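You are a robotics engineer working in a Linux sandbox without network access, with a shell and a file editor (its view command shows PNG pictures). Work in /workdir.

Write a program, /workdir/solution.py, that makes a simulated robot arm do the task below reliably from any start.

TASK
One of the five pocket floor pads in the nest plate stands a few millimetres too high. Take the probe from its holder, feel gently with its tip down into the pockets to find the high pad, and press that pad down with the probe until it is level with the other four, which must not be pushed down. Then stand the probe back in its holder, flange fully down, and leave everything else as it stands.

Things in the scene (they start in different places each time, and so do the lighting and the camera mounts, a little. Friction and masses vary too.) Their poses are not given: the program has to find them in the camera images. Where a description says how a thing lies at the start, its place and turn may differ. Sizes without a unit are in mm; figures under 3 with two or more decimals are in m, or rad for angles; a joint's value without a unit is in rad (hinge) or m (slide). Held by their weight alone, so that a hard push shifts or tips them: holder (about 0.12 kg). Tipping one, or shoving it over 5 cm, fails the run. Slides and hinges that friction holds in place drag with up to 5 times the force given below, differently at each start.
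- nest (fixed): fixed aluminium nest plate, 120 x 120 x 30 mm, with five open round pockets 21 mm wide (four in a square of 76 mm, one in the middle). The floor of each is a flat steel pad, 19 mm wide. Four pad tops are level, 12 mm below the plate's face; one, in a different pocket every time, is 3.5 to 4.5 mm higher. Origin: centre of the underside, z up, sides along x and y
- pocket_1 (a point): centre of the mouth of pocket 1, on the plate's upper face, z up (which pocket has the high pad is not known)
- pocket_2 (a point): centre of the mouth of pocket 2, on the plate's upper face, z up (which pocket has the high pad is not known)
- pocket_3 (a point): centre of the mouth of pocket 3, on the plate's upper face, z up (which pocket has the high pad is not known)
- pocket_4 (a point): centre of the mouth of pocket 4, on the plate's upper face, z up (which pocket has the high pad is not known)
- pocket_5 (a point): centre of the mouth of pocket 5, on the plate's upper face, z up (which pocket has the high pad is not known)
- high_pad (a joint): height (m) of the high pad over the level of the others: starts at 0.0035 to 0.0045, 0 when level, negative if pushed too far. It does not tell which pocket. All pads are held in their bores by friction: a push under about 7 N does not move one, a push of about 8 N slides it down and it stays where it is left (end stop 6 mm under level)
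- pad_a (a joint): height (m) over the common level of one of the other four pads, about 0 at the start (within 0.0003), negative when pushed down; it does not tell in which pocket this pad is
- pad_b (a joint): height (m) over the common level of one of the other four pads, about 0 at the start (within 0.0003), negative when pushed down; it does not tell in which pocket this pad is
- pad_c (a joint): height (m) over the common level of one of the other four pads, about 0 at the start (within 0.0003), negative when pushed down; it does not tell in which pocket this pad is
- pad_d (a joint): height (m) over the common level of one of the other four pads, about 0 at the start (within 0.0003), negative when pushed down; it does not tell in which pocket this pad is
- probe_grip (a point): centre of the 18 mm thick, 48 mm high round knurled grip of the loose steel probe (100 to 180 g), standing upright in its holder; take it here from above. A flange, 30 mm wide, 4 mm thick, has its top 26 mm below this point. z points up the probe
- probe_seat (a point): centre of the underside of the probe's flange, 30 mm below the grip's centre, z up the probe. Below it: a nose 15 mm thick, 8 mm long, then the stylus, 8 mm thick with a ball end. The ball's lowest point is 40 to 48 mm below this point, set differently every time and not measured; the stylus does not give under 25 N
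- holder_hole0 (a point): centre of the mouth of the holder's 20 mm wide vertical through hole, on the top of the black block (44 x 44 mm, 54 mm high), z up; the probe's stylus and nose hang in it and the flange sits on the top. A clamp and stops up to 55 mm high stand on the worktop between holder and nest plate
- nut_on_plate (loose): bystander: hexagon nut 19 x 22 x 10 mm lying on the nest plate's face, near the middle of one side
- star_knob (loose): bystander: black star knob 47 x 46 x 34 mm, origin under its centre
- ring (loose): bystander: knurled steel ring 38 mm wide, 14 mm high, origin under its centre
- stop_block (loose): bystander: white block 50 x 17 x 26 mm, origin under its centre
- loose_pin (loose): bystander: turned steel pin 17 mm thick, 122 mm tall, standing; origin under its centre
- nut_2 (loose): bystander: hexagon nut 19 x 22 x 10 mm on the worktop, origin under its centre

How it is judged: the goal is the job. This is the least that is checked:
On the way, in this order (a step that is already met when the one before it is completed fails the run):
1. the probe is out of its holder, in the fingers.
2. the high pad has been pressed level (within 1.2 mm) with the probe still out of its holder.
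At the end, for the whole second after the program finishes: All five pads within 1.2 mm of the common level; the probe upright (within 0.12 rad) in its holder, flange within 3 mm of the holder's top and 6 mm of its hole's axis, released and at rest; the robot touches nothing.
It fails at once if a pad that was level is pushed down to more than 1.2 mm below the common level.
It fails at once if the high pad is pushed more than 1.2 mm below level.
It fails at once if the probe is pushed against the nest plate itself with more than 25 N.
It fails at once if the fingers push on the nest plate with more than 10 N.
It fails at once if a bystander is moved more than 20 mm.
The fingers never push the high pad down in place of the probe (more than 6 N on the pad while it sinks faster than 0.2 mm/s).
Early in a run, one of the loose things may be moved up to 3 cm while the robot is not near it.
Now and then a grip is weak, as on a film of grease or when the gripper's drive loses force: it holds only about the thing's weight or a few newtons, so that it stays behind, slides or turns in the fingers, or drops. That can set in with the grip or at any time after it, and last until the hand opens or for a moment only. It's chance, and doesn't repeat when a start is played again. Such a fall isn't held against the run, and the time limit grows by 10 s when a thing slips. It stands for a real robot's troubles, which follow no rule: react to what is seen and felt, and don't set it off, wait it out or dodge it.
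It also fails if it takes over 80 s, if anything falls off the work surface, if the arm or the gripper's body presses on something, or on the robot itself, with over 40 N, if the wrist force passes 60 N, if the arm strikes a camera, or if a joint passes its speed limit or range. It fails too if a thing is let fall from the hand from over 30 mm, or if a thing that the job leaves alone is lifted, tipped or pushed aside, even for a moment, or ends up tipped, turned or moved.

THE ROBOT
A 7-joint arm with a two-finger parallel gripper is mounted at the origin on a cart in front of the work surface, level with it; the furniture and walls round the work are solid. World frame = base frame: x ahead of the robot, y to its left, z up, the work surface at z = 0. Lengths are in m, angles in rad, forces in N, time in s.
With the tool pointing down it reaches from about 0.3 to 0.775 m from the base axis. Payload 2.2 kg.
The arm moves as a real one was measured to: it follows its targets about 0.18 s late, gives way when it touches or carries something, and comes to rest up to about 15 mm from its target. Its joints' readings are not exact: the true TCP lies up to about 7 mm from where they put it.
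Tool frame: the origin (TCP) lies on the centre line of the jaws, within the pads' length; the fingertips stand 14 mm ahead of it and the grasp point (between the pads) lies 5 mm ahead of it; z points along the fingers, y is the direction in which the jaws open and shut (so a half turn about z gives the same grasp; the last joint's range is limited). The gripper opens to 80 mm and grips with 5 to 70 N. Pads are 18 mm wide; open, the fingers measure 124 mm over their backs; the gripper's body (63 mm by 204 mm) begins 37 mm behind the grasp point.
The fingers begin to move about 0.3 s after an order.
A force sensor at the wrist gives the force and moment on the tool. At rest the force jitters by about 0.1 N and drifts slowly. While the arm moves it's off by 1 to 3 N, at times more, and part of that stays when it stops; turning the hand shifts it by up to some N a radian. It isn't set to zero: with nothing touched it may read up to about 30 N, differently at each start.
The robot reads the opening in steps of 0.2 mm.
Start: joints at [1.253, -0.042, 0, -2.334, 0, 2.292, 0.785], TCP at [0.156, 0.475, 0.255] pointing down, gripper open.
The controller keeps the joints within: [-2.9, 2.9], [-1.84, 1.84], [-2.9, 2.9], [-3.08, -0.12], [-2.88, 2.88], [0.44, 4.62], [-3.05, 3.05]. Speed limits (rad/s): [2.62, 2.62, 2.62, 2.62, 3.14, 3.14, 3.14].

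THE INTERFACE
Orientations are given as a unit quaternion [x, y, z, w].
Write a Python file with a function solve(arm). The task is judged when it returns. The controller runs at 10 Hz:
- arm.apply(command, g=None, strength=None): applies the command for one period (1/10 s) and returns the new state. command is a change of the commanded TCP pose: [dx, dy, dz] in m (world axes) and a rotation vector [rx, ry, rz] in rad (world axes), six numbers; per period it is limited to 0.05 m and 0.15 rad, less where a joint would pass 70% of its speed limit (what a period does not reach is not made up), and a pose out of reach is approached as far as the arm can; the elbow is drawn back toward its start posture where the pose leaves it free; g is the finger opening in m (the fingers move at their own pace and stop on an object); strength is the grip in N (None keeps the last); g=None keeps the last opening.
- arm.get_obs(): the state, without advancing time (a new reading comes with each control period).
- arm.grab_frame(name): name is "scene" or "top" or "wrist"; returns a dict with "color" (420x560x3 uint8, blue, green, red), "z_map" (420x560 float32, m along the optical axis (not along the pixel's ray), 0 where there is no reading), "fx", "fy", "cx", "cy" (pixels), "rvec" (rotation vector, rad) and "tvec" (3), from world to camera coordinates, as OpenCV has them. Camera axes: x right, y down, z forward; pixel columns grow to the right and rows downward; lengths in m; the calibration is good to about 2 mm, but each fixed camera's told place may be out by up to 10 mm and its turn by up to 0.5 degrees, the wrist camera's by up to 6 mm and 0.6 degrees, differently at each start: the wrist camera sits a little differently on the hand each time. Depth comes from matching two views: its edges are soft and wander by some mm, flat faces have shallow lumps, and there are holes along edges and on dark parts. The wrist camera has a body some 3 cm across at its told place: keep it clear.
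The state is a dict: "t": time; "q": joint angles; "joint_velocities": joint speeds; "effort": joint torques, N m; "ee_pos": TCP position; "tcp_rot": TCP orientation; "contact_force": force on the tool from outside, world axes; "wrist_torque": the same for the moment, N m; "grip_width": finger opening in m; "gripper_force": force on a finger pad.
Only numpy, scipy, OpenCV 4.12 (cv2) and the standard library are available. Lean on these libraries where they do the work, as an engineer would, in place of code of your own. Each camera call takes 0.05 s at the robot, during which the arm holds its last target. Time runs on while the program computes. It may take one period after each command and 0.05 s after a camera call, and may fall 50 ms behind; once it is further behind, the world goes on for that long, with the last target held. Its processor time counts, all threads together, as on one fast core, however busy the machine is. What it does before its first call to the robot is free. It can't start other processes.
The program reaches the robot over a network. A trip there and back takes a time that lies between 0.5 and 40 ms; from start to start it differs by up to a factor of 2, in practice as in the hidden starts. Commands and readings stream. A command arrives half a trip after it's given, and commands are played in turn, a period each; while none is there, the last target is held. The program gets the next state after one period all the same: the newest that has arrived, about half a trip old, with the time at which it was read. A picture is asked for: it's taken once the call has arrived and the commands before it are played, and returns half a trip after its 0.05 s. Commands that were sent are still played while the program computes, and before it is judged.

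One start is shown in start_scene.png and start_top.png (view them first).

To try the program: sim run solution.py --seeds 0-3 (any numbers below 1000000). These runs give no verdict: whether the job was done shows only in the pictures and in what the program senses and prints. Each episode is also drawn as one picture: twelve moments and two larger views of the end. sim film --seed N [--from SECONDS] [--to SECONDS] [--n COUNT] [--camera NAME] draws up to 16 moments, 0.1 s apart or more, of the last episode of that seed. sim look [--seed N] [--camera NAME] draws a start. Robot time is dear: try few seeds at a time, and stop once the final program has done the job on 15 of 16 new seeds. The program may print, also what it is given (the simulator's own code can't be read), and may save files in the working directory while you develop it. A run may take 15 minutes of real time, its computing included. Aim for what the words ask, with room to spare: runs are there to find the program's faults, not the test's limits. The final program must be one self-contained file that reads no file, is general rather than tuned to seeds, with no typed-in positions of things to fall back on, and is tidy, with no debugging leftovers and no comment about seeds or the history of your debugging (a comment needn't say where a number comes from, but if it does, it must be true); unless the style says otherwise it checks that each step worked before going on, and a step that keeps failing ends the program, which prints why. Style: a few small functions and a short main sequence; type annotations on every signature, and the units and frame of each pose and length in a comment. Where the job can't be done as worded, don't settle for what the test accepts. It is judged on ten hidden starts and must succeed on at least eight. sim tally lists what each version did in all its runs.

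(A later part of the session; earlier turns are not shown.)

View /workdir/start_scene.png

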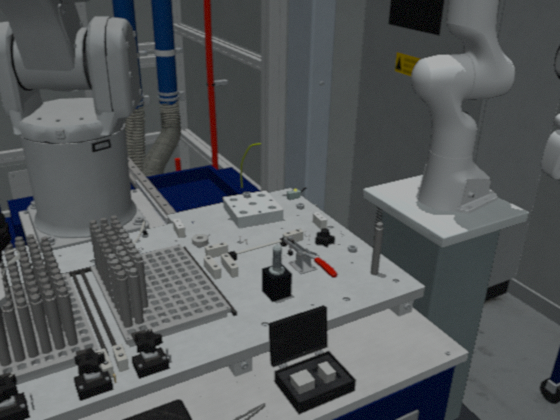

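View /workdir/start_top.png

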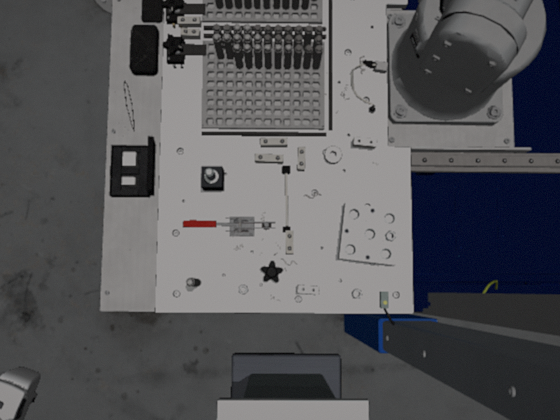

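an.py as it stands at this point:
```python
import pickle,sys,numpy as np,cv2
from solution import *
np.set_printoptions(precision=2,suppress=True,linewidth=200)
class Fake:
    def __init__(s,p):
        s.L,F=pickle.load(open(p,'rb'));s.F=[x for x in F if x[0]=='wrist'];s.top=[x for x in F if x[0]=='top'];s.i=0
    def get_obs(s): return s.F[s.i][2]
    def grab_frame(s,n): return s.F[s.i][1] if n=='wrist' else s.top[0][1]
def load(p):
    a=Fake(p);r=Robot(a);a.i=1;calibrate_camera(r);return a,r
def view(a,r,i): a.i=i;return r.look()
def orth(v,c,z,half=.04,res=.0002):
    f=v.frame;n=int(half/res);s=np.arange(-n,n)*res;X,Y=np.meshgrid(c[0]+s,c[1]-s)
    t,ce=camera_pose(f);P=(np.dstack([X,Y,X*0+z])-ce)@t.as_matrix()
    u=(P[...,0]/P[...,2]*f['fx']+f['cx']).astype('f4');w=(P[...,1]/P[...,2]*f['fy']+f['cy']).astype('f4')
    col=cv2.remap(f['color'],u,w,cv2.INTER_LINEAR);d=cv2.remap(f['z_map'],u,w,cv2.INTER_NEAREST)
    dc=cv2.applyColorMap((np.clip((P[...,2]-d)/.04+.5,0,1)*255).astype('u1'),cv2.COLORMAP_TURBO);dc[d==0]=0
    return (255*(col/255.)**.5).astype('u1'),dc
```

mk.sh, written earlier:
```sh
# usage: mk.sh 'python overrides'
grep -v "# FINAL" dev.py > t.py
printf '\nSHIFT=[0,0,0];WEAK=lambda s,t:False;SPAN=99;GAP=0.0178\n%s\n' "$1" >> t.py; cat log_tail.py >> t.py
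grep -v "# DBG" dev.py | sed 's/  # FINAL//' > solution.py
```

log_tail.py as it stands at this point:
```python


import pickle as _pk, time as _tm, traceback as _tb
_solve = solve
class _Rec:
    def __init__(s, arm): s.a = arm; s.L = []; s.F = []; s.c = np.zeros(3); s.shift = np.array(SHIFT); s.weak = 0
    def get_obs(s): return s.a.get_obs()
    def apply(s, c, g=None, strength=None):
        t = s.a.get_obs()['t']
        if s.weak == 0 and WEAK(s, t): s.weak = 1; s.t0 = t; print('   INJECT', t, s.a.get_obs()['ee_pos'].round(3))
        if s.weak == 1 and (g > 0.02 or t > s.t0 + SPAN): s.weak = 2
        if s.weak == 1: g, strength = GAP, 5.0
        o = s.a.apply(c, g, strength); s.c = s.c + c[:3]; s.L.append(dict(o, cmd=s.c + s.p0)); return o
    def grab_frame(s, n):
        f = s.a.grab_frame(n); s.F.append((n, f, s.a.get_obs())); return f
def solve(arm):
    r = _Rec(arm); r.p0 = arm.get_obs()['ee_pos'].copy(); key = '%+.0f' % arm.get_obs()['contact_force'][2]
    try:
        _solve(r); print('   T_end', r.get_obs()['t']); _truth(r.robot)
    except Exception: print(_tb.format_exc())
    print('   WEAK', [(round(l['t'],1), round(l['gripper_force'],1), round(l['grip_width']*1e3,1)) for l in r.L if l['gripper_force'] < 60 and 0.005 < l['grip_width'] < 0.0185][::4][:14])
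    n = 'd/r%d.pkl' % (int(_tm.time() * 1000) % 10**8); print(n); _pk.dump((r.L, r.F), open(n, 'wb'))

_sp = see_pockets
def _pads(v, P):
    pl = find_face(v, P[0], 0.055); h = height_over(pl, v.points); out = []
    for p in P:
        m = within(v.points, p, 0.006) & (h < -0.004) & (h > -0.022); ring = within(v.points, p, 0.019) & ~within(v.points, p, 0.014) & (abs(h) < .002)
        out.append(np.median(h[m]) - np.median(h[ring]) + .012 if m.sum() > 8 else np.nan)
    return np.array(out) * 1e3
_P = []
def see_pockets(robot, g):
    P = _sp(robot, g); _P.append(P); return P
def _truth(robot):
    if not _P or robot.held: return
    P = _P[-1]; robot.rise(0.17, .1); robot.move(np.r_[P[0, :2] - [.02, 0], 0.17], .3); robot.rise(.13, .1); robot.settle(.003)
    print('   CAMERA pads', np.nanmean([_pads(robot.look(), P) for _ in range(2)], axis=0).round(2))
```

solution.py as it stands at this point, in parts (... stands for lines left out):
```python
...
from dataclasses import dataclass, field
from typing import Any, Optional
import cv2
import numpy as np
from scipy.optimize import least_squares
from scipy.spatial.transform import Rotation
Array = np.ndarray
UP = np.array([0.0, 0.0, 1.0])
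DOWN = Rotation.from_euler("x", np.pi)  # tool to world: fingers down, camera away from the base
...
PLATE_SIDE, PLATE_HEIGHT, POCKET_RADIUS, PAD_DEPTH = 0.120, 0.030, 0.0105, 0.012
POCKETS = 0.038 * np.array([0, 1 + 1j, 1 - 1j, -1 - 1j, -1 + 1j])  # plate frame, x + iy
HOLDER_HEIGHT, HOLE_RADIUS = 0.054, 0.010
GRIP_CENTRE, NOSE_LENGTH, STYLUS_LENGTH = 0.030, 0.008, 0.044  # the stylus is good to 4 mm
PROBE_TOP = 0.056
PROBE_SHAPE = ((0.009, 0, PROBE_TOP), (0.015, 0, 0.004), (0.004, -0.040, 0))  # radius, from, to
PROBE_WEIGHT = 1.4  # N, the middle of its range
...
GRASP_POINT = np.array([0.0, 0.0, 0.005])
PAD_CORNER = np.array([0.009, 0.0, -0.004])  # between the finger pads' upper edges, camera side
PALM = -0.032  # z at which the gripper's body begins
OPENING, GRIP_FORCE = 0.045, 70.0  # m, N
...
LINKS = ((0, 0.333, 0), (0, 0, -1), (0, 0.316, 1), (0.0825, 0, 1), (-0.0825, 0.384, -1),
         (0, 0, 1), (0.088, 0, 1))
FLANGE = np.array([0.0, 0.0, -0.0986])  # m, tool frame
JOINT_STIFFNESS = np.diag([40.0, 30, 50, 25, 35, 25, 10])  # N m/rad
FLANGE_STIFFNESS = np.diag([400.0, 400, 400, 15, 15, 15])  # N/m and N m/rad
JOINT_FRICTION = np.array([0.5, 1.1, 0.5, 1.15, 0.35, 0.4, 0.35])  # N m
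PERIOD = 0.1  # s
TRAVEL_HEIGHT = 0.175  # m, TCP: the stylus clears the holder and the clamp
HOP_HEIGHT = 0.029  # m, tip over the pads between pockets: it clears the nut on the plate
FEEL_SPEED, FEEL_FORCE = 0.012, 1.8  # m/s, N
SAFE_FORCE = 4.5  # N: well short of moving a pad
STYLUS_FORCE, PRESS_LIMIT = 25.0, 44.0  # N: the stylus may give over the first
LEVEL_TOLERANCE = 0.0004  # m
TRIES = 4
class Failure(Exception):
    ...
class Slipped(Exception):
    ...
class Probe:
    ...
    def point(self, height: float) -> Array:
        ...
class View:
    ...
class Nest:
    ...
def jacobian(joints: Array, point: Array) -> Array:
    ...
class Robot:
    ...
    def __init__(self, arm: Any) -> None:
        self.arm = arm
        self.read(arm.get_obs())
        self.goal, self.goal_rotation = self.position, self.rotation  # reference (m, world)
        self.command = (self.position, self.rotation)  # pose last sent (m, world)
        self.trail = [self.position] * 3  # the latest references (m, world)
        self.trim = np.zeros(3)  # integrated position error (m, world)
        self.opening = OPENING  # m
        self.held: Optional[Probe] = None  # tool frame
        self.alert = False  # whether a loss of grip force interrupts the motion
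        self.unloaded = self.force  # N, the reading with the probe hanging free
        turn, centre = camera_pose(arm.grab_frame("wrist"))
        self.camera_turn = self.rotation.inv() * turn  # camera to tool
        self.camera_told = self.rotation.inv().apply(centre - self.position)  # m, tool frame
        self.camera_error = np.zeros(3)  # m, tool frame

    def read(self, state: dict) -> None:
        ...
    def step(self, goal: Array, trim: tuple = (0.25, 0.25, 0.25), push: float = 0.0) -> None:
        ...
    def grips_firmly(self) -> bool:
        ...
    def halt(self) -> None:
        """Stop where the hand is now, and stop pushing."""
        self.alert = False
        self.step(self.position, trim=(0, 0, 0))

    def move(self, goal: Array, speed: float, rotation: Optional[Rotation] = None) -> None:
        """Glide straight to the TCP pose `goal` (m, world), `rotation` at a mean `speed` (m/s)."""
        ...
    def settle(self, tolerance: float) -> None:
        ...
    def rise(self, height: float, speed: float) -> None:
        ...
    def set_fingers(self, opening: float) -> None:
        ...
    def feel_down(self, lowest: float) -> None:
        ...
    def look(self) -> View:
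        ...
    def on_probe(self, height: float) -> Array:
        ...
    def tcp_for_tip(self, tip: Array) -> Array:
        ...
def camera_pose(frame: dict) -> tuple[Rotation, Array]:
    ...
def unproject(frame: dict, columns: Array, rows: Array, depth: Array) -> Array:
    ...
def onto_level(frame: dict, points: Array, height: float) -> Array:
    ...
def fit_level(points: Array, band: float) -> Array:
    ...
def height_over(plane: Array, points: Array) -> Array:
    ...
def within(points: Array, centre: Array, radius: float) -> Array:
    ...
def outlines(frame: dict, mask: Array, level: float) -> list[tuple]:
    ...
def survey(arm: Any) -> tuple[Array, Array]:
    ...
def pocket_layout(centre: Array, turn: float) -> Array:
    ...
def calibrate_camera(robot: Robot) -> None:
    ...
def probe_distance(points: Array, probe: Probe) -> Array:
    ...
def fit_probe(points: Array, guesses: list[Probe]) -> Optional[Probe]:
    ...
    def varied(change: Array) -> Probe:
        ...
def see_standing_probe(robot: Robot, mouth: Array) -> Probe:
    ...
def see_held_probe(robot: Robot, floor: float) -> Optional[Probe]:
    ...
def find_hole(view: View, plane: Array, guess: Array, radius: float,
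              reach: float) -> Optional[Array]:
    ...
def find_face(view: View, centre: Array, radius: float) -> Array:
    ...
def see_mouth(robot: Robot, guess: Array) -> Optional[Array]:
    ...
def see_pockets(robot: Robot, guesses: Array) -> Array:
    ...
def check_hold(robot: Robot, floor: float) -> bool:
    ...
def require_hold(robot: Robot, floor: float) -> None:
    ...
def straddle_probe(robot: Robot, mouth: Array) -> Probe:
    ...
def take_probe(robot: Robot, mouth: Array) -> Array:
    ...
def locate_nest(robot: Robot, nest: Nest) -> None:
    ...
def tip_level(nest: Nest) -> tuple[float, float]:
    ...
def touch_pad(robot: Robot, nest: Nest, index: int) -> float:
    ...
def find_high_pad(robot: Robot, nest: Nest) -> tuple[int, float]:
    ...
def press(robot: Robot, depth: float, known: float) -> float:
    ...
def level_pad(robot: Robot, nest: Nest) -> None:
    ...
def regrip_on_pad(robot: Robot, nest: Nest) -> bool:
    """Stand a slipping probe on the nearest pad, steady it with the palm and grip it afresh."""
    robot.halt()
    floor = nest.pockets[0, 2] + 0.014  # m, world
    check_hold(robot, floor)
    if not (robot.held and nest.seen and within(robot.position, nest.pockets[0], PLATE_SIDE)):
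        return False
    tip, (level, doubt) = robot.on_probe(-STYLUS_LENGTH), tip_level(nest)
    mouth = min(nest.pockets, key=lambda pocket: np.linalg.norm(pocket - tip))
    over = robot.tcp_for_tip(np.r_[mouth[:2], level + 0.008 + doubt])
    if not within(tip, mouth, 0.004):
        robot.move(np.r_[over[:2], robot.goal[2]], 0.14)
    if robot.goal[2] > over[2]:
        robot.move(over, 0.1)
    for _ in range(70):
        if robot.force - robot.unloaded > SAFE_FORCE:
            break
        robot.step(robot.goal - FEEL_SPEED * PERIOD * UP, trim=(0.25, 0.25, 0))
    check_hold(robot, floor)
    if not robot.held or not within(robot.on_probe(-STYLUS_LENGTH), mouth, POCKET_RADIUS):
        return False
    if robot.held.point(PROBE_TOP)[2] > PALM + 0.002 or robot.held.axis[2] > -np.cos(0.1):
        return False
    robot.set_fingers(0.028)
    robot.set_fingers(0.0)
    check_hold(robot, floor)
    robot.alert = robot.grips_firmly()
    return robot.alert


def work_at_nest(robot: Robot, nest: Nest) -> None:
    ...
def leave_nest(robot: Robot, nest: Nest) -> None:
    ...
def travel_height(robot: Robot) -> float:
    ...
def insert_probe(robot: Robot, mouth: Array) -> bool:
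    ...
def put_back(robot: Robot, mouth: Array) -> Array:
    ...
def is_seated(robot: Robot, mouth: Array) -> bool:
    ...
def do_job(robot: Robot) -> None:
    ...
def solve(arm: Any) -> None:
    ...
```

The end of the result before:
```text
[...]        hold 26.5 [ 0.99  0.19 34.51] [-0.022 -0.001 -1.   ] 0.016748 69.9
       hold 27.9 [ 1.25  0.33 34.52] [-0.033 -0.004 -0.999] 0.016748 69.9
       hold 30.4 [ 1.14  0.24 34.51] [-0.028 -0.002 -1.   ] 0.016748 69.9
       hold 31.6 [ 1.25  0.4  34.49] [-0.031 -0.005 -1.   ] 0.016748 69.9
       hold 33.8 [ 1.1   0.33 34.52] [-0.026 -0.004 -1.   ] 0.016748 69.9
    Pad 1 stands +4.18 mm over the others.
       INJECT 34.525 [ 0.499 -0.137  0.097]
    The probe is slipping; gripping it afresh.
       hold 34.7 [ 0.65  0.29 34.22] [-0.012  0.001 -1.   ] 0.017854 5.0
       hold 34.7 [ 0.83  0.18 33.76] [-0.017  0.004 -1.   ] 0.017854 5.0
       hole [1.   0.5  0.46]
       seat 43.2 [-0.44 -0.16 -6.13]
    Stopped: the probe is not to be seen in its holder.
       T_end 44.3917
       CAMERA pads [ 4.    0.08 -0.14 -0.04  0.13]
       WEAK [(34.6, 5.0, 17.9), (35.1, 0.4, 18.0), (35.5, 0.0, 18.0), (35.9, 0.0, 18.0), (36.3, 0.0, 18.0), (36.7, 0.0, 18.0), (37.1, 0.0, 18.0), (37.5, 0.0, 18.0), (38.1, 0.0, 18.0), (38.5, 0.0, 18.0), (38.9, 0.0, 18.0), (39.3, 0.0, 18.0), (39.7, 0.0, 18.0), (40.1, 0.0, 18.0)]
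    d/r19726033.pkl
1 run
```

```bash
cd /workdir; cat > an4.py <<'E'
from an import *
ims=[]
for p,t0,t1 in (('d/r19616643.pkl',16,19.5),('d/r19726033.pkl',34.2,36.5)):
    a,r=load(p)
    for l in a.L:
        if t0<l['t']<t1: print('%.1f'%l['t'],l['ee_pos']*1e3,(l['cmd']-l['ee_pos'])*1e3,l['contact_force']-a.L[0]['contact_force'],round(l['gripper_force'],1))
    ii=[i for i,x in enumerate(a.F) if x[2]['t']>t0][:4];print([a.F[i][2]['t'] for i in ii])
    ims.append(np.hstack([(255*(a.F[i][1]['color']/255)**.6).astype('u1') for i in ii]))
cv2.imwrite('a.png',np.vstack(ims))
E
python3 an4.py
```

View /workdir/a.png

```text
16.1 [493.16 -87.98 107.5 ] [-0.17 -1.29 -1.77] [ 0.27  0.22 -1.66] 70.0
16.2 [492.89 -87.95 105.5 ] [-2.54 -0.74  5.73] [ 0.25  0.16 -1.83] 70.0
16.3 [492.97 -87.97 105.53] [-3.96 -0.55  8.51] [ 0.29  0.27 -1.51] 5.0
16.4 [493.07 -87.99 105.74] [-2.64 -0.31  4.2 ] [ 0.33  0.31 -1.51] 5.0
16.5 [493.12 -88.   105.8 ] [-0.37 -0.93 -1.9 ] [ 0.24  0.22 -1.76] 5.0
16.6 [493.2  -88.02 105.72] [-0.56 -1.68 -3.84] [ 0.31  0.29 -1.41] 5.0
16.7 [493.23 -88.05 104.97] [-0.73 -2.17 -4.02] [ 0.16  0.08 -1.01] 0.6
16.8 [493.35 -88.08 103.96] [-0.79 -2.17 -4.23] [0.32 0.58 0.74] 0.3
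16.9 [493.79 -88.17 103.9 ] [-0.81 -2.3  -5.36] [0.26 0.28 0.39] 0.4
17.0 [494.03 -88.21 103.79] [-0.79 -2.47 -6.44] [0.29 0.64 1.06] 0.5
17.1 [494.25 -88.27 103.5 ] [-0.78 -2.63 -7.34] [0.38 0.64 1.42] 0.5
17.2 [494.35 -88.29 102.85] [-0.69 -2.8  -7.89] [0.7  0.73 1.65] 0.6
17.3 [494.34 -88.32 101.9 ] [-0.47 -2.98 -8.14] [0.17 0.57 1.51] 0.6
17.4 [494.32 -88.34 100.82] [-0.11 -3.16 -8.25] [0.06 0.27 1.35] 0.7
17.5 [494.29 -88.43  99.77] [ 0.28 -3.26 -8.39] [0.53 0.33 2.  ] 0.9
17.6 [494.34 -88.55  98.93] [ 0.68 -3.26 -8.75] [0.37 0.66 1.95] 1.1
17.7 [494.47 -88.65  98.33] [ 0.94 -3.2  -9.35] [0.4  0.57 2.59] 1.3
17.8 [494.61 -88.71  97.83] [  1.18  -3.19 -10.05] [0.38 0.82 2.9 ] 1.4
17.9 [494.71 -88.73  97.24] [  1.42  -3.26 -10.66] [0.51 0.11 3.39] 1.5
18.1 [494.75 -88.77  96.17] [-0.16 -2.97 -7.5 ] [0.36 1.13 3.56] 1.6
18.2 [494.74 -88.77  96.06] [-8.09 -1.34  6.13] [0.48 0.72 3.37] 1.6
18.3 [494.45 -88.7   96.5 ] [-10.97  -0.48  16.33] [ 0.68  0.63 -1.45] 1.2
18.4 [493.49 -88.45  99.11] [-9.9  -0.42 25.9 ] [-0.15  1.25 -2.02] 0.3
18.5 [493.35 -88.31 106.64] [-9.71 -0.54 31.86] [ 0.29  0.3  -1.39] 0.6
18.6 [493.61 -88.17 118.36] [-9.96 -0.64 33.56] [ 0.49  0.98 -0.46] 0.4
18.7 [494.02 -88.05 133.09] [-10.39  -0.72  30.89] [0.07 0.81 0.85] 0.0
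18.8 [494.05 -87.85 148.56] [-10.45  -0.89  24.92] [0.5  1.28 0.62] 0.0
18.9 [493.6  -87.61 162.19] [-3.08 -2.47 18.35] [0.75 0.6  1.06] 0.0
19.0 [493.03 -87.38 172.28] [-1.12 -3.21 10.73] [0.86 0.87 0.88] 0.0
19.1 [492.67 -87.25 178.06] [0.96 1.17 5.01] [0.01 0.74 0.33] 0.0
19.2 [492.85 -87.   179.99] [ 9.79  9.54 -3.85] [ 0.51 -0.29  0.46] 0.0
19.3 [494.27 -83.83 180.06] [15.64 20.4  -3.9 ] [ 0.52 -0.73 -0.2 ] 0.0
19.4 [498.55 -75.18 179.64] [21.09 30.58 -3.49] [-0.05  0.2  -0.42] 0.0
19.5 [505.84 -60.19 179.44] [25.53 38.4  -3.3 ] [0.07 0.06 0.47] 0.0
[16.4167, 17.9667, 20.9167, 20.9667]
34.2 [ 498.55 -137.22   96.91] [  0.58  -0.79 -10.67] [-0.59  0.24  4.39] 69.9
34.3 [ 498.54 -137.22   96.87] [  0.15  -0.61 -11.7 ] [-0.71 -0.02  4.99] 69.9
34.4 [ 498.52 -137.22   96.83] [ -0.28  -0.42 -12.73] [-0.33  0.2   5.59] 69.9
34.5 [ 498.51 -137.2    96.79] [ -0.68  -0.27 -13.76] [-0.62  0.17  6.14] 69.9
34.6 [ 498.68 -137.19   96.47] [ -1.29  -0.1  -14.51] [-0.34  0.31  6.25] 5.0
34.7 [ 498.75 -137.09   96.45] [ 2.92 -1.58  2.57] [-0.45  0.06  6.81] 5.0
34.9 [ 498.79 -137.06   96.48] [-0.5  -0.69  9.39] [ 0.04  0.26 -0.18] 5.0
35.0 [ 498.64 -137.05   96.89] [-5.64  0.77 15.65] [ 0.27 -0.11 -1.43] 1.7
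35.1 [ 498.49 -137.11   99.57] [-6.32  1.06 23.38] [ 0.08 -0.12 -1.28] 0.4
35.2 [ 498.77 -137.26  106.32] [-6.61  1.23 29.41] [-0.24  0.34 -1.62] 0.3
35.3 [ 499.18 -137.4   117.11] [-7.01  1.55 32.17] [-0.55 -0.24 -0.32] 0.3
35.4 [ 499.49 -137.48  130.78] [-7.33  1.82 31.19] [-0.62  0.91  0.43] 0.0
35.5 [ 499.53 -137.43  145.75] [-7.47  1.71 26.51] [-0.04 -0.29  0.41] 0.0
35.6 [ 499.14 -137.28  159.7 ] [ 1.18 -0.9  20.4 ] [-0.6   0.35  0.49] 0.0
35.7 [ 499.18 -137.3   170.8 ] [ 0.97 -0.97 11.76] [-0.39 -0.14  0.38] 0.0
35.8 [ 499.96 -137.5   177.8 ] [1.54 3.96 4.84] [0.6  0.3  0.77] 0.0
35.9 [ 500.56 -136.47  180.1 ] [ 7.09 10.47 -4.64] [ 0.05 -0.17  1.42] 0.0
36.0 [ 501.55 -132.35  179.66] [13.58 19.22 -4.79] [ 0.18 -1.12  0.21] 0.0
36.1 [ 504.13 -123.58  178.59] [17.25 29.04 -3.73] [ 0.17 -1.73 -0.2 ] 0.0
36.2 [ 509.27 -108.97  177.96] [18.83 37.64 -2.63] [-0.22 -1.63  1.06] 0.0
36.3 [516.39 -88.62 177.82] [19.71 44.17 -2.03] [-0.15 -0.28  1.7 ] 0.0
36.4 [524.27 -63.58 178.01] [21.68 48.66 -2.22] [-0.12 -0.35 -1.37] 0.0
[34.775, 34.8333, 37.8833, 37.9333]
```

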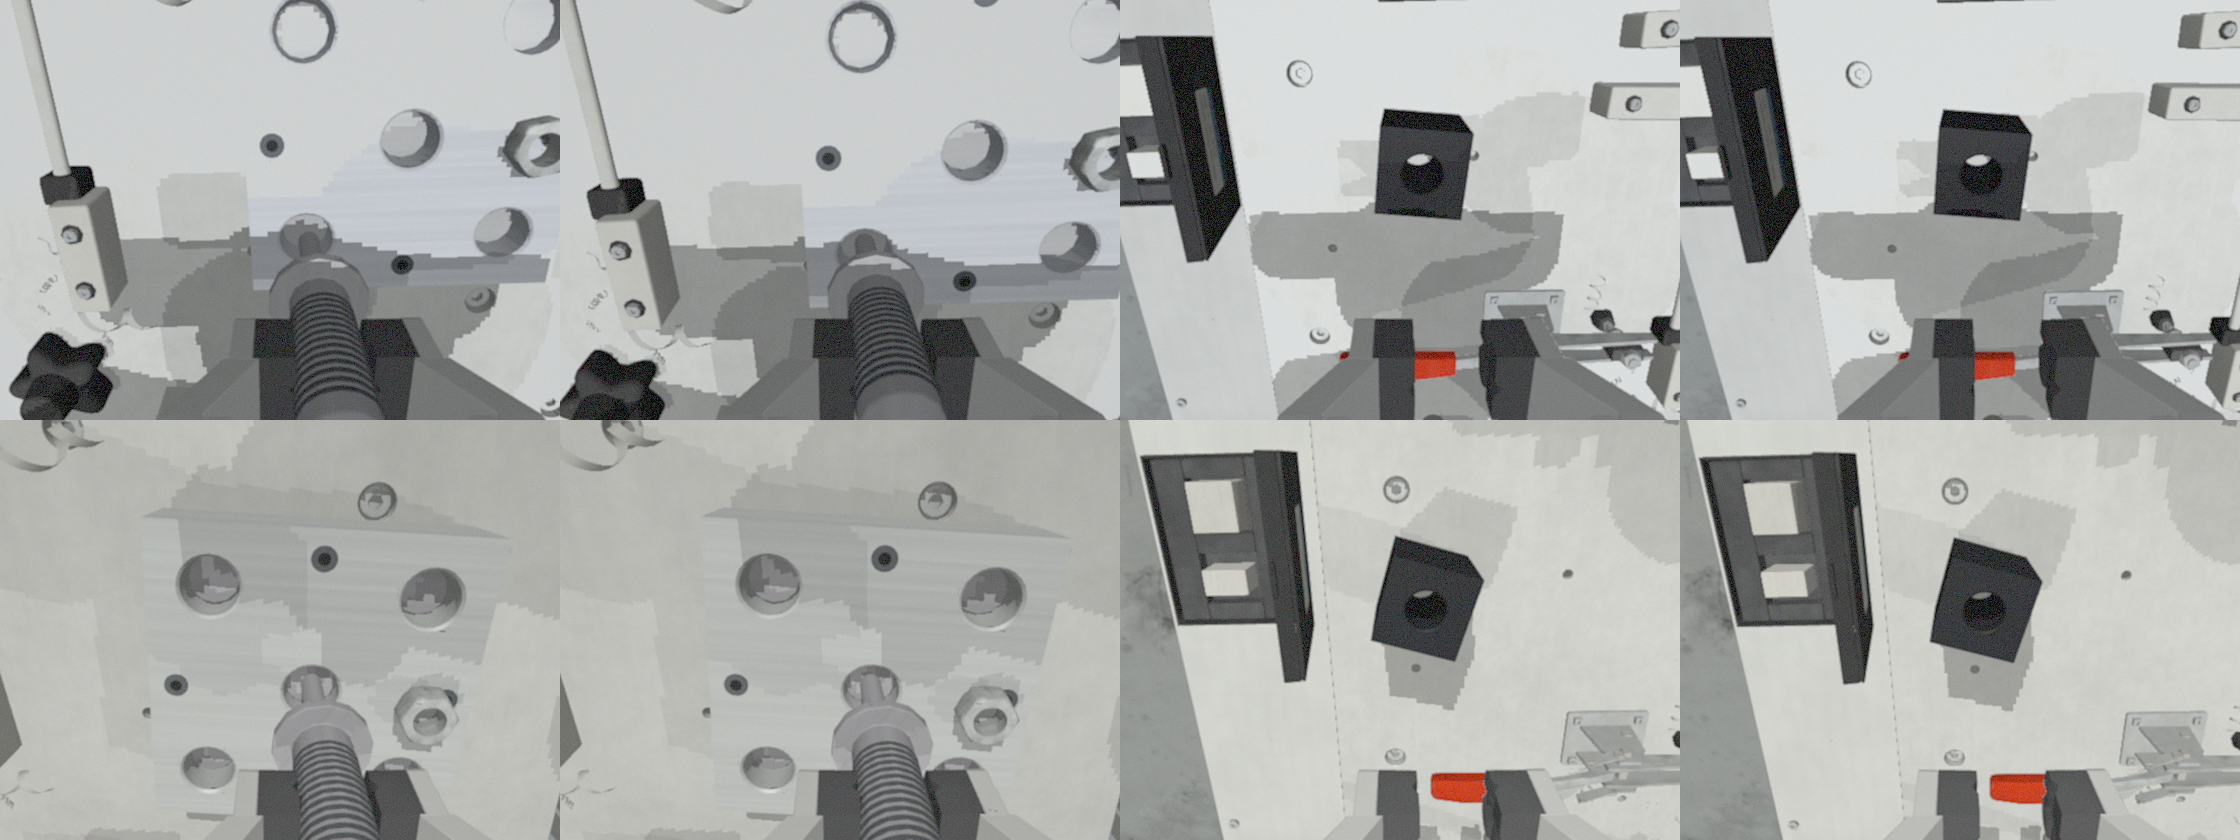

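```bash
cd /workdir; python3 - <<'E'
s=open('dev.py').read()
a='''        self.alert = False
        self.step(self.position, trim=(0, 0, 0))
'''
assert a in s
s=s.replace(a,'''        self.alert = False
        for _ in range(6):
            self.step(self.position, trim=(0, 0, 0))
            if self.force - self.unloaded < SAFE_FORCE - 1.0:
                return
''')
open('dev.py','w').write(s)
E
F='drawn|printed|stand \['
bash mk.sh "GAP=.0183;WEAK=lambda s,t:t>16 and s.a.get_obs()['ee_pos'][2]<.106"; sim run t.py --seeds 24 | grep -Ev "$F"
bash mk.sh "GAP=.0183;WEAK=lambda s,t:t>26 and s.a.get_obs()['contact_force'][2]-s.robot.unloaded>6.5"; sim run t.py --seeds 25 | grep -Ev "$F" | tail -n 22
```

```text
seed 24: ran (36.48 s)
  peaks (forces smoothed over 0.04 s; joint_speed as a share of its limit): {'wrist_N': 5.71, 'joint_speed': 0.26}
       hold 7.2 [ 0.43  0.29 34.84] [-0.024 -0.001 -1.   ] 0.016748 70.0
       hold 10.3 [ 0.38  0.16 34.65] [-0.023  0.001 -1.   ] 0.016748 70.0
       hold 11.1 [ 0.46  0.3  34.79] [-0.027  0.001 -1.   ] 0.016748 70.0
       hold 14.2 [ 0.31  0.26 34.69] [-0.021 -0.    -1.   ] 0.016748 70.0
       touch 14.2 0 [  0.1   -0.15 -15.75] 2.6
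       hold 15.4 [ 0.49  0.16 34.76] [-0.026  0.003 -1.   ] 0.016748 70.0
       INJECT 16.1667 [ 0.493 -0.088  0.106]
    The probe is slipping; gripping it afresh.
       hold 16.4 [ 0.44  0.21 34.97] [-0.025  0.003 -1.   ] 0.017854 5.0
       hole [0.5  0.   0.05]
       seat 30.3 [ 0.38 -0.03 -6.61]
    Stopped: the probe is not to be seen in its holder.
       T_end 31.475
       CAMERA pads [-0.2  -0.59  0.13  4.19  0.05]
       WEAK [(16.3, 5.0, 17.9), (16.7, 0.0, 18.3), (17.1, 0.0, 18.3), (17.5, 0.0, 18.3), (17.9, 0.0, 18.3), (18.3, 0.0, 18.3), (18.7, 0.0, 18.3), (19.1, 0.0, 18.3), (19.5, 0.0, 18.3), (19.9, 0.0, 18.3), (20.3, 0.0, 18.3), (20.7, 0.0, 18.3), (21.1, 0.0, 18.3), (21.5, 0.0, 18.3)]
    d/r19824107.pkl
1 run
       touch 22.6 2 [  0.79  -0.18 -16.62] 1.8
       hold 24.0 [ 1.28  0.38 34.51] [-0.032 -0.006 -0.999] 0.016748 69.9
       hold 26.5 [ 0.99  0.19 34.51] [-0.022 -0.001 -1.   ] 0.016748 69.9
       touch 26.5 3 [  0.13  -0.38 -16.75] 2.2
       hold 27.9 [ 1.25  0.33 34.52] [-0.033 -0.004 -0.999] 0.016748 69.9
       hold 30.4 [ 1.14  0.24 34.51] [-0.028 -0.002 -1.   ] 0.016748 69.9
       touch 30.4 4 [  0.87   0.03 -16.75] 2.5
       hold 31.6 [ 1.25  0.4  34.49] [-0.031 -0.005 -1.   ] 0.016748 69.9
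       hold 33.8 [ 1.1   0.33 34.52] [-0.026 -0.004 -1.   ] 0.016748 69.9
       touch 33.8 0 [  0.73  -0.36 -12.52] 3.3
    Pad 1 stands +4.18 mm over the others.
       INJECT 34.525 [ 0.499 -0.137  0.097]
    The probe is slipping; gripping it afresh.
       hold 34.8 [ 0.75  0.09 34.23] [-0.015  0.005 -1.   ] 0.017854 5.0
       hole [1.   1.   0.52]
       seat 48.7 [-0.37 -0.3  -6.14]
    Stopped: the probe is not to be seen in its holder.
       T_end 49.9417
       CAMERA pads [ 4.1   0.21 -0.16 -0.2   0.11]
       WEAK [(34.6, 5.0, 17.9), (35.1, 0.0, 18.3), (35.5, 0.0, 18.3), (35.9, 0.0, 18.3), (36.3, 0.0, 18.3), (36.7, 0.0, 18.3), (37.1, 0.0, 18.3), (37.5, 0.0, 18.3), (37.9, 0.0, 18.3), (38.3, 0.0, 18.3), (38.7, 0.0, 18.3), (39.1, 0.0, 18.3), (39.5, 0.0, 18.3), (40.0, 2.2, 18.3)]
    d/r19917079.pkl
1 run
```

```bash
cd /workdir; sed -i "s#(('d/r19616643.pkl',16,19.5),('d/r19726033.pkl',34.2,36.5))#(('d/r19824107.pkl',16,23.5),('d/r19917079.pkl',34.5,38))#" an4.py; python3 an4.py; sim film --seed 25 --from 34.8 --to 41 --n 12 --camera wrist
```

View /workdir/a.png

```text
16.1 [493.16 -87.98 107.5 ] [-0.17 -1.29 -1.77] [ 0.27  0.22 -1.66] 70.0
16.2 [492.89 -87.95 105.5 ] [-2.54 -0.74  5.73] [ 0.25  0.16 -1.83] 70.0
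16.3 [492.97 -87.97 105.53] [-3.96 -0.55  8.51] [ 0.29  0.27 -1.51] 5.0
16.4 [493.07 -87.99 105.74] [-2.64 -0.31  4.2 ] [ 0.33  0.31 -1.51] 5.0
16.5 [493.17 -88.01 105.82] [-0.42 -0.92 -1.92] [0.24 0.12 0.18] 0.0
16.6 [493.6  -88.09 106.  ] [-0.96 -1.61 -4.12] [0.24 0.33 0.03] 0.0
16.7 [493.85 -88.15 106.05] [-1.34 -2.06 -5.1 ] [0.19 0.02 0.14] 0.0
16.8 [493.97 -88.17 105.69] [-1.48 -2.06 -5.97] [0.28 0.44 0.3 ] 0.0
16.9 [493.98 -88.19 104.87] [-1.29 -2.22 -6.33] [0.18 0.07 0.18] 0.0
17.0 [493.9  -88.19 103.66] [-0.95 -2.45 -6.32] [0.31 0.5  0.14] 0.0
17.1 [493.79 -88.2  102.31] [-0.48 -2.68 -6.15] [0.28 0.53 0.23] 0.0
17.2 [493.68 -88.19 100.96] [ 0.05 -2.92 -6.  ] [0.73 0.62 0.34] 0.0
17.3 [493.57 -88.21  99.67] [ 0.63 -3.14 -5.91] [0.13 0.48 0.15] 0.0
17.4 [493.48 -88.26  98.45] [ 1.29 -3.32 -5.88] [ 0.03  0.17 -0.12] 0.0
17.5 [493.37 -88.36  97.26] [ 1.98 -3.4  -5.89] [0.51 0.23 0.23] 0.0
17.6 [493.27 -88.46  96.08] [ 2.78 -3.4  -5.91] [ 0.35  0.53 -0.2 ] 0.0
17.7 [493.17 -88.53  94.89] [ 3.56 -3.4  -5.93] [0.41 0.44 0.01] 0.0
17.8 [493.07 -88.54  93.7 ] [ 4.43 -3.49 -5.95] [0.34 0.66 0.13] 0.0
17.9 [492.97 -88.53  92.5 ] [ 5.33 -3.66 -5.97] [ 0.52 -0.19  0.41] 0.0
18.0 [492.86 -88.54  91.3 ] [ 6.21 -3.82 -5.99] [0.13 0.46 0.24] 0.0
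18.1 [492.8  -88.54  90.12] [ 6.27 -3.83 -6.04] [ 0.01  0.74 -0.02] 0.0
18.2 [492.84 -88.57  88.94] [ 6.24 -3.82 -6.09] [ 0.36  0.72 -0.12] 0.0
18.3 [492.89 -88.61  87.75] [ 6.19 -3.79 -6.14] [ 0.58  0.69 -0.19] 0.0
18.4 [492.91 -88.64  86.53] [ 6.16 -3.75 -6.15] [0.31 0.58 0.13] 0.0
18.5 [492.91 -88.68  85.3 ] [ 6.14 -3.69 -6.15] [0.68 0.63 0.32] 0.0
18.6 [492.89 -88.71  84.07] [ 6.15 -3.62 -6.15] [0.57 0.87 0.02] 0.0
18.7 [492.89 -88.72  82.86] [ 6.14 -3.56 -6.18] [0.86 0.31 0.16] 0.0
18.8 [492.87 -88.74  81.65] [ 6.15 -3.52 -6.19] [ 0.62  0.67 -0.11] 0.0
18.9 [492.85 -88.75  80.43] [ 6.16 -3.47 -6.21] [ 0.73  0.08 -0.24] 0.0
19.0 [492.83 -88.77  79.22] [ 6.17 -3.42 -6.23] [ 0.54 -0.04  0.19] 0.0
19.1 [492.82 -88.77  78.  ] [ 6.2  -3.36 -6.24] [0.68 0.17 0.31] 0.0
19.2 [492.81 -88.8   76.8 ] [ 6.21 -3.27 -6.27] [0.64 0.49 0.51] 0.0
19.3 [492.81 -88.8   75.59] [ 6.22 -3.19 -6.3 ] [ 0.45  0.17 -0.  ] 0.0
19.4 [492.8  -88.83  74.37] [ 6.24 -3.11 -6.31] [0.22 0.45 0.14] 0.0
19.5 [492.8  -88.86  73.16] [ 6.26 -2.99 -6.33] [0.22 0.76 0.08] 0.0
19.6 [492.8  -88.87  71.95] [ 6.28 -2.89 -6.35] [0.68 0.24 0.08] 0.0
19.7 [492.79 -88.89  70.74] [ 6.29 -2.79 -6.36] [0.57 0.67 0.16] 0.0
19.8 [492.8  -88.91  69.54] [ 6.3  -2.69 -6.39] [0.   0.29 0.  ] 0.0
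19.9 [492.8  -88.92  68.32] [ 6.32 -2.59 -6.4 ] [0.14 0.49 0.61] 0.0
20.0 [492.79 -88.94  67.11] [ 6.33 -2.47 -6.42] [0.41 0.13 0.34] 0.0
20.1 [492.79 -88.96  65.9 ] [ 6.35 -2.36 -6.44] [0.51 0.52 0.27] 0.0
20.2 [492.78 -88.97  64.68] [ 6.38 -2.23 -6.45] [0.52 0.38 0.63] 0.0
20.3 [492.78 -88.99  63.48] [ 6.4  -2.09 -6.47] [0.5  0.17 0.32] 0.0
20.4 [492.79 -88.94  62.27] [ 6.41 -2.02 -6.49] [0.5  0.2  0.48] 0.0
20.5 [492.8  -88.86  61.06] [ 6.4  -2.05 -6.5 ] [0.45 0.46 0.15] 0.0
20.6 [492.81 -88.77  59.84] [ 6.38 -2.16 -6.52] [0.08 0.12 0.06] 0.0
20.7 [492.82 -88.75  58.64] [ 6.37 -2.22 -6.54] [0.79 0.37 0.43] 0.0
20.8 [492.82 -88.77  57.43] [ 6.37 -2.18 -6.56] [ 0.78  0.38 -0.1 ] 0.0
20.9 [492.81 -88.8   56.22] [ 6.39 -2.09 -6.57] [ 0.58  0.14 -0.22] 0.0
21.0 [492.81 -88.81  55.01] [ 6.4  -2.01 -6.59] [0.34 0.16 0.19] 0.0
21.1 [492.81 -88.8   53.8 ] [ 6.4  -1.98 -6.6 ] [ 0.29  0.6  -0.02] 0.0
21.2 [492.82 -88.76  52.6 ] [ 6.39 -1.99 -6.63] [ 0.59  0.39 -0.07] 0.0
21.3 [492.83 -88.73  51.4 ] [ 6.37 -2.02 -6.65] [ 0.7   0.37 -0.31] 0.0
21.4 [492.82 -88.71  50.19] [ 6.38 -2.04 -6.66] [0.02 0.37 0.08] 0.0
21.5 [492.82 -88.73  48.98] [ 6.38 -2.01 -6.67] [0.43 0.11 0.27] 0.0
21.6 [492.83 -88.74  47.78] [ 6.37 -1.97 -6.7 ] [0.38 0.33 0.04] 0.0
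21.7 [492.83 -88.76  46.57] [ 6.37 -1.93 -6.72] [0.11 0.41 0.22] 0.0
21.8 [492.82 -88.76  45.36] [ 6.38 -1.89 -6.73] [0.35 0.59 0.06] 0.0
21.9 [492.88 -88.76  44.35] [ 6.33 -1.86 -6.94] [-4.54  1.59  8.67] 4.3
22.1 [492.9  -88.77  44.39] [ 6.27 -1.9  -5.3 ] [-2.19  1.23  5.49] 2.8
22.2 [492.93 -88.77  44.43] [-4.46 -0.06  8.9 ] [-1.97  1.37  3.97] 1.9
22.3 [493.12 -88.8   45.07] [-7.06  0.22 16.54] [ 0.36  0.73 -0.26] 0.0
22.4 [493.69 -88.84  48.53] [-7.63  0.14 23.81] [ 0.52  0.82 -0.65] 0.0
22.5 [494.94 -88.96  55.98] [-8.9   0.27 29.17] [ 0.53  0.11 -1.12] 0.0
22.6 [496.45 -89.06  67.1 ] [-10.35   0.95  32.29] [ 0.85  0.4  -0.63] 0.0
22.7 [497.69 -89.09  80.92] [-11.59   1.32  33.44] [0.89 1.07 0.08] 0.0
22.8 [498.42 -89.    96.32] [-12.38   1.34  32.98] [ 0.1   0.63 -0.9 ] 0.0
22.9 [498.68 -88.82 112.32] [-12.73   1.19  31.14] [ 0.9  -0.36  0.38] 0.0
23.0 [498.59 -88.61 128.05] [-12.73   1.    28.07] [0.37 1.09 0.91] 0.0
23.1 [498.21 -88.35 142.7 ] [-12.43   0.76  23.97] [1.04 0.33 0.73] 0.0
23.2 [497.65 -88.09 155.58] [-11.96   0.44  18.99] [0.67 0.94 1.25] 0.0
23.3 [496.96 -87.84 166.03] [-11.37  -0.05  13.39] [ 0.62  0.06 -0.05] 0.0
23.4 [496.3  -87.64 173.59] [-10.8   -0.47   7.4 ] [ 0.13 -0.3   0.54] 0.0
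[16.4167, 21.9667, 22.0167, 25.2667]
34.5 [ 498.51 -137.2    96.79] [ -0.68  -0.27 -13.76] [-0.62  0.17  6.14] 69.9
34.6 [ 498.68 -137.19   96.47] [ -1.29  -0.1  -14.51] [-0.34  0.31  6.25] 5.0
34.7 [ 498.75 -137.09   96.45] [ 2.92 -1.58  2.57] [-0.45  0.06  6.81] 5.0
34.8 [ 499.28 -137.22   96.86] [ 2.79 -1.43  2.06] [-0.11  0.09  0.94] 5.0
35.0 [ 499.5  -137.32   97.09] [ 2.29 -1.23 -2.86] [ 0.02 -0.08  0.54] 0.0
35.1 [ 499.5  -137.36   97.09] [ 1.14 -0.88 -4.49] [-0.06 -0.13  0.24] 0.0
35.2 [ 499.42 -137.42   96.97] [ 1.66 -0.92 -5.56] [ 0.12 -0.02  0.33] 0.0
35.3 [ 499.27 -137.46   96.44] [ 2.34 -0.97 -6.22] [ 0.02 -0.49  0.4 ] 0.0
35.4 [ 499.16 -137.42   95.48] [ 3.03 -1.1  -6.45] [0.11 0.28 0.49] 0.0
35.5 [ 499.04 -137.34   94.21] [ 3.83 -1.3  -6.37] [-0.22 -0.2   0.25] 0.0
35.6 [ 498.92 -137.25   92.85] [ 4.73 -1.56 -6.21] [0.07 0.15 0.53] 0.0
35.7 [ 498.82 -137.16   91.53] [ 5.66 -1.84 -6.1 ] [ 0.18 -0.29  0.8 ] 0.0
35.8 [ 498.71 -137.07   90.27] [ 6.38 -2.08 -6.05] [0.21 0.07 0.24] 0.0
35.9 [ 498.64 -136.99   89.08] [ 6.48 -2.16 -6.08] [0.03 0.39 0.24] 0.0
36.0 [ 498.61 -136.95   87.92] [ 6.56 -2.23 -6.15] [ 0.12 -0.13  0.19] 0.0
36.1 [ 498.61 -136.96   86.75] [ 6.61 -2.25 -6.2 ] [0.34 0.32 0.33] 0.0
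36.2 [ 498.65 -136.97   85.58] [ 6.62 -2.27 -6.25] [0.61 0.21 0.39] 0.0
36.3 [ 498.68 -137.01   84.37] [ 6.63 -2.26 -6.26] [ 0.02 -0.03  0.22] 0.0
36.4 [ 498.74 -137.05   83.17] [ 6.6  -2.24 -6.28] [-0.22 -0.   -0.  ] 0.0
36.5 [ 498.77 -137.07   81.95] [ 6.58 -2.22 -6.29] [ 0.12 -0.18  0.15] 0.0
36.6 [ 498.81 -137.1    80.74] [ 6.56 -2.19 -6.3 ] [-0.16  0.22  0.58] 0.0
36.7 [ 498.84 -137.11   79.54] [ 6.52 -2.17 -6.31] [-0.04  0.25  0.37] 0.0
36.8 [ 498.84 -137.11   78.33] [ 6.51 -2.17 -6.32] [-0.23  0.35  0.97] 0.0
36.9 [ 498.85 -137.11   77.12] [ 6.49 -2.16 -6.34] [ 0.25 -0.01  0.75] 0.0
37.0 [ 498.84 -137.11   75.92] [ 6.48 -2.15 -6.35] [-0.31 -0.17  0.65] 0.0
37.1 [ 498.85 -137.09   74.72] [ 6.47 -2.16 -6.38] [ 0.26 -0.22  0.83] 0.0
37.2 [ 498.83 -137.09   73.51] [ 6.48 -2.16 -6.39] [0.19 0.33 0.62] 0.0
37.3 [ 498.82 -137.09   72.31] [ 6.47 -2.16 -6.41] [-0.23  0.29  0.18] 0.0
37.4 [ 498.81 -137.09   71.11] [ 6.47 -2.17 -6.43] [ 0.01 -0.14  0.92] 0.0
37.5 [ 498.81 -137.08   69.9 ] [ 6.46 -2.19 -6.44] [-0.06  0.05  0.38] 0.0
37.6 [ 498.82 -137.09   68.71] [ 6.46 -2.19 -6.47] [0.23 0.47 0.9 ] 0.0
37.7 [ 498.81 -137.08   67.5 ] [ 6.46 -2.2  -6.48] [0.4  0.46 0.61] 0.0
37.8 [ 498.81 -137.09   66.3 ] [ 6.45 -2.2  -6.5 ] [ 0.03 -0.15  0.44] 0.0
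37.9 [ 498.81 -137.09   65.1 ] [ 6.45 -2.21 -6.52] [-0.42  0.09  0.49] 0.0
38.0 [ 498.81 -137.07   63.89] [ 6.44 -2.23 -6.53] [ 0.44 -0.05  0.34] 0.0
[34.875, 39.7333, 39.7833, 43.3333]
picture: /workdir/pics/part_0_25.png
```

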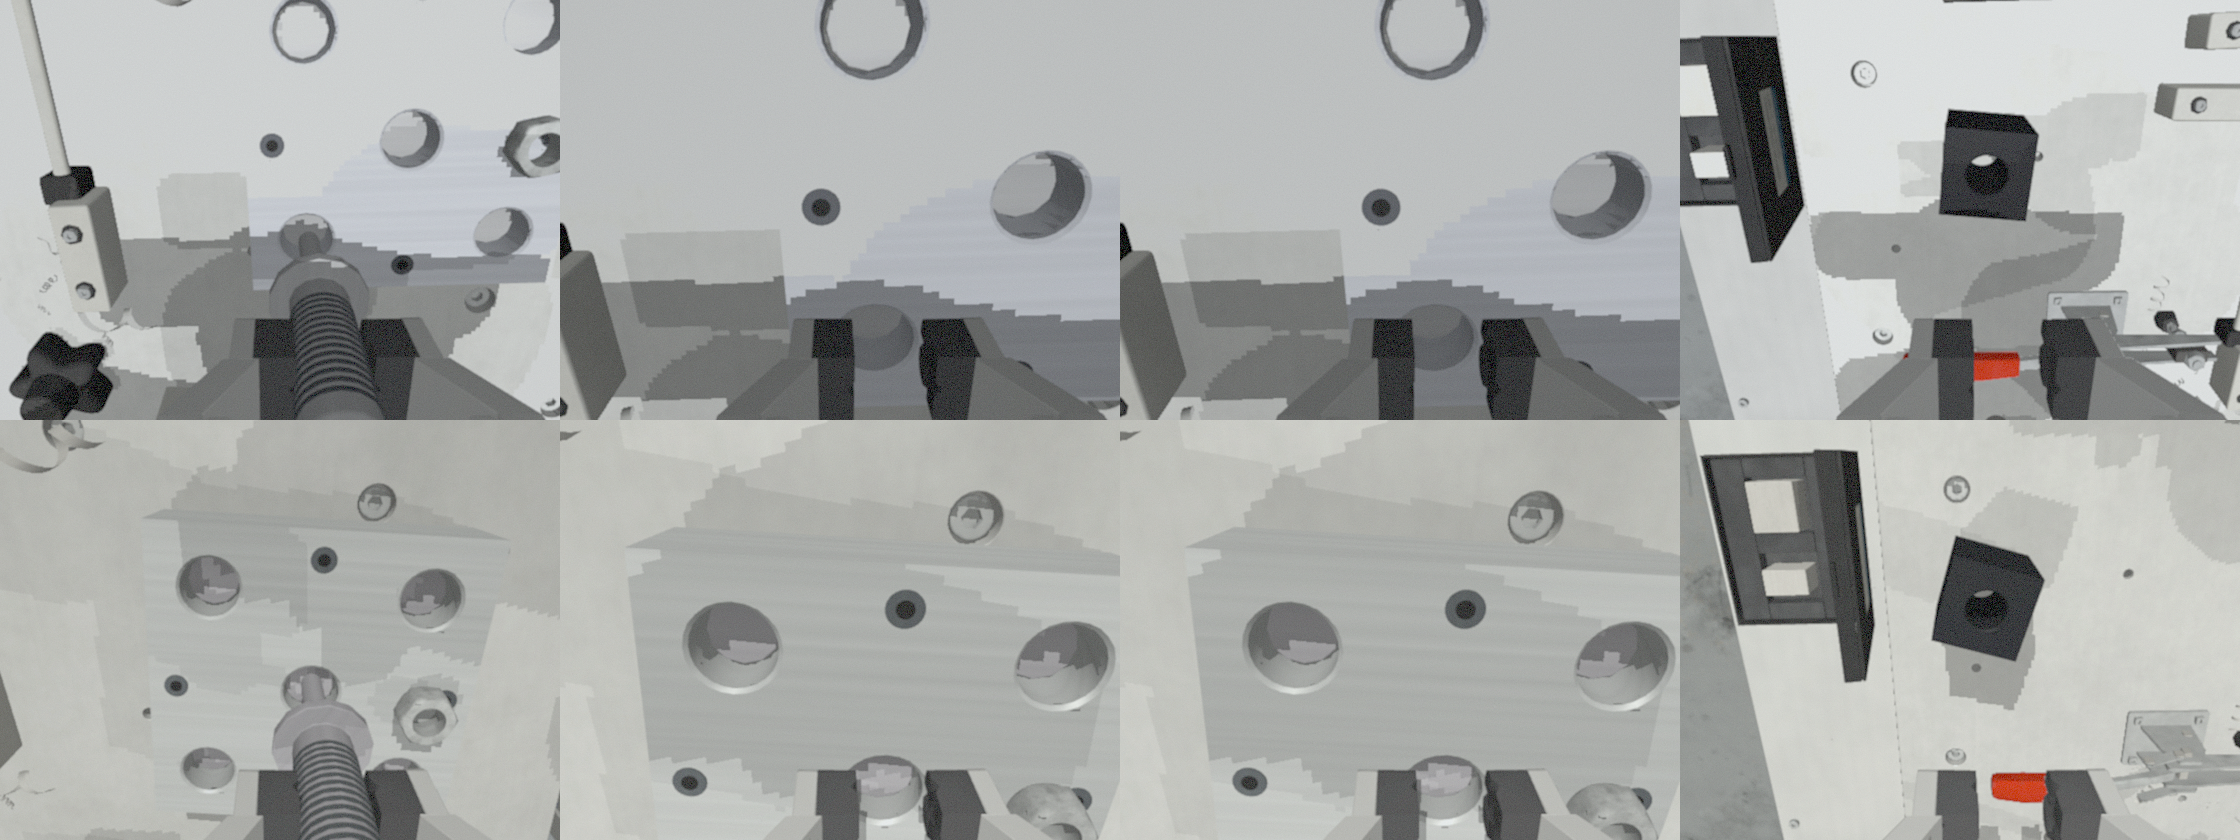

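```bash
cd /workdir; python3 - <<'E'
s=open('dev.py').read()
a='''    for _ in range(70):
        if robot.force - robot.unloaded > SAFE_FORCE:
            break
'''
assert a in s
s=s.replace(a,'''    lowest = level + STYLUS_LENGTH + PROBE_TOP + PALM - 0.012 - doubt  # TCP goal (m, world)
    while robot.goal[2] > lowest and robot.force - robot.unloaded < SAFE_FORCE:
''')
open('dev.py','w').write(s)
t=open('log_tail.py').read()
t=t.replace("if s.weak == 1: g, strength = GAP, 5.0","""if s.weak == 1:
            if t > s.t0 + .5: s.dg = getattr(s, 'dg', 0) + 1.5e-5 * np.clip(s.a.get_obs()['gripper_force'] - 0.45, -1, 1)
            g, strength = GAP + getattr(s, 'dg', 0), 5.0""")
open('log_tail.py','w').write(t)
E
F='drawn|printed|stand \['
bash mk.sh "GAP=.01796;WEAK=lambda s,t:t>16 and s.a.get_obs()['ee_pos'][2]<.106"; sim run t.py --seeds 24 | grep -Ev "$F"
bash mk.sh "GAP=.01796;WEAK=lambda s,t:t>26 and s.a.get_obs()['contact_force'][2]-s.robot.unloaded>6.5"; sim run t.py --seeds 25 | grep -Ev "$F" | tail -n 22
```

```text
seed 24: ran (54.38 s, 0.05 s of it while the program computed)
  peaks (forces smoothed over 0.04 s; joint_speed as a share of its limit): {'wrist_N': 10.31, 'joint_speed': 0.26}
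       hold 7.2 [ 0.43  0.29 34.84] [-0.024 -0.001 -1.   ] 0.016748 70.0
       hold 10.3 [ 0.38  0.16 34.65] [-0.023  0.001 -1.   ] 0.016748 70.0
       hold 11.1 [ 0.46  0.3  34.79] [-0.027  0.001 -1.   ] 0.016748 70.0
       hold 14.2 [ 0.31  0.26 34.69] [-0.021 -0.    -1.   ] 0.016748 70.0
       touch 14.2 0 [  0.1   -0.15 -15.75] 2.6
       hold 15.4 [ 0.49  0.16 34.76] [-0.026  0.003 -1.   ] 0.016748 70.0
       INJECT 16.1667 [ 0.493 -0.088  0.106]
    The probe is slipping; gripping it afresh.
       hold 16.4 [ 0.44  0.21 34.97] [-0.025  0.003 -1.   ] 0.017854 5.0
       hold 19.1 [-0.16 -0.36 23.76] [-0.005  0.033 -0.999] 0.01817 1.3
       hold 20.5 [-0.52 -0.26 23.7 ] [ 0.004  0.026 -1.   ] 0.016905999999999997 69.6
       hold 22.2 [-0.51 -0.18 23.78] [ 0.006  0.024 -1.   ] 0.016905999999999997 69.6
       touch 22.2 1 [  0.56  -0.36 -15.92] 3.3
       hold 23.7 [-0.51 -0.29 23.79] [ 0.005  0.028 -1.   ] 0.016905999999999997 69.6
       hold 26.4 [-0.55 -0.38 23.77] [ 0.007  0.029 -1.   ] 0.016905999999999997 69.6
       touch 26.4 2 [  0.67   0.48 -15.27] 2.3
       hold 27.9 [-0.5  -0.34 23.81] [ 0.007  0.029 -1.   ] 0.016905999999999997 69.6
       hold 29.9 [-0.65 -0.43 23.76] [ 0.009  0.029 -1.   ] 0.016905999999999997 69.6
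       touch 29.9 3 [  0.49   0.09 -11.2 ] 2.3
       hold 31.3 [-0.57 -0.33 23.8 ] [ 0.007  0.026 -1.   ] 0.016905999999999997 69.6
       hold 33.6 [-0.64 -0.22 23.71] [ 0.009  0.024 -1.   ] 0.016905999999999997 69.6
       touch 33.6 4 [  0.96  -0.7  -15.48] 2.9
       hold 35.1 [-0.48 -0.38 23.8 ] [ 0.005  0.031 -1.   ] 0.016905999999999997 69.6
       hold 37.1 [-0.62 -0.16 23.8 ] [ 0.009  0.023 -1.   ] 0.016905999999999997 69.6
       touch 37.1 3 [  0.59  -0.43 -11.29] 2.5
    Pad 4 stands +4.31 mm over the others.
       press 39.3 11.8 12.0
       hold 40.9 [-0.55 -0.41 23.76] [ 0.008  0.031 -0.999] 0.016905999999999997 69.6
       touch 40.9 3 [  0.36   1.52 -15.68] 2.3
    Pad 4 stands -0.07 mm over the others.
       hold 43.8 [-0.45 -0.24 23.9 ] [ 0.004  0.026 -1.   ] 0.016905999999999997 69.6
       hole [1.   0.   0.15]
       hold 48.1 [-0.53 -0.17 23.82] [ 0.003  0.025 -1.   ] 0.016905999999999997 69.6
       seat 48.1 [ 0.08 -0.19  0.22]
       end [ 0.32 -0.02 -0.12] [-0.022  0.001  1.   ]
    Done: the pads are level and the probe is back in its holder.
       T_end 50.3333
       CAMERA pads [-0.12 -0.01  0.33 -0.29 -0.26]
       WEAK [(16.3, 5.0, 17.9), (16.7, 0.6, 18.0), (17.1, 0.5, 18.0), (17.5, 0.9, 18.0), (17.9, 1.3, 18.0), (18.3, 1.3, 18.0), (18.7, 1.3, 18.2), (19.1, 1.3, 18.2)]
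    d/r20057693.pkl
1 run
    The probe is slipping; gripping it afresh.
       hold 34.6 [ 0.72  0.12 34.41] [-0.02   0.005 -1.   ] 0.017854 5.0
       hold 36.3 [-0.29  0.25 23.68] [-0.008  0.004 -1.   ] 0.018012 0.5
       hold 37.7 [-0.73 -0.08 23.69] [ 0.     0.016 -1.   ] 0.016748 69.9
       hold 39.3 [-0.81 -0.14 23.59] [ 0.005  0.013 -1.   ] 0.016748 69.9
       touch 39.3 0 [ -0.15   0.1  -12.48] 2.3
    Pad 1 stands +4.24 mm over the others.
       press 41.5 11.7 11.6
       hold 43.1 [-8.60e-01  1.00e-02  2.36e+01] [ 0.007  0.014 -1.   ] 0.016748 69.9
       touch 43.1 0 [  0.5   -0.06 -16.83] 2.9
    Pad 1 stands -0.11 mm over the others.
       hold 46.2 [-7.500e-01 -1.000e-02  2.366e+01] [ 0.     0.016 -1.   ] 0.016748 69.9
       hole [1.   1.   0.59]
       hold 50.3 [-0.77 -0.07 23.7 ] [ 0.002  0.015 -1.   ] 0.016748 69.9
       seat 50.3 [ 0.1  -0.19  0.29]
       end [ 0.13  0.07 -0.15] [-0.033 -0.001  0.999]
    Done: the pads are level and the probe is back in its holder.
       T_end 52.55
       CAMERA pads [-0.37  0.03 -0.19 -0.06  0.01]
       WEAK [(34.4, 5.0, 17.9), (34.8, 0.7, 18.0), (35.2, 0.3, 18.0), (35.6, 0.3, 18.0), (36.0, 0.5, 18.0), (36.5, 0.5, 18.0)]
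    d/r20170623.pkl
1 run
```

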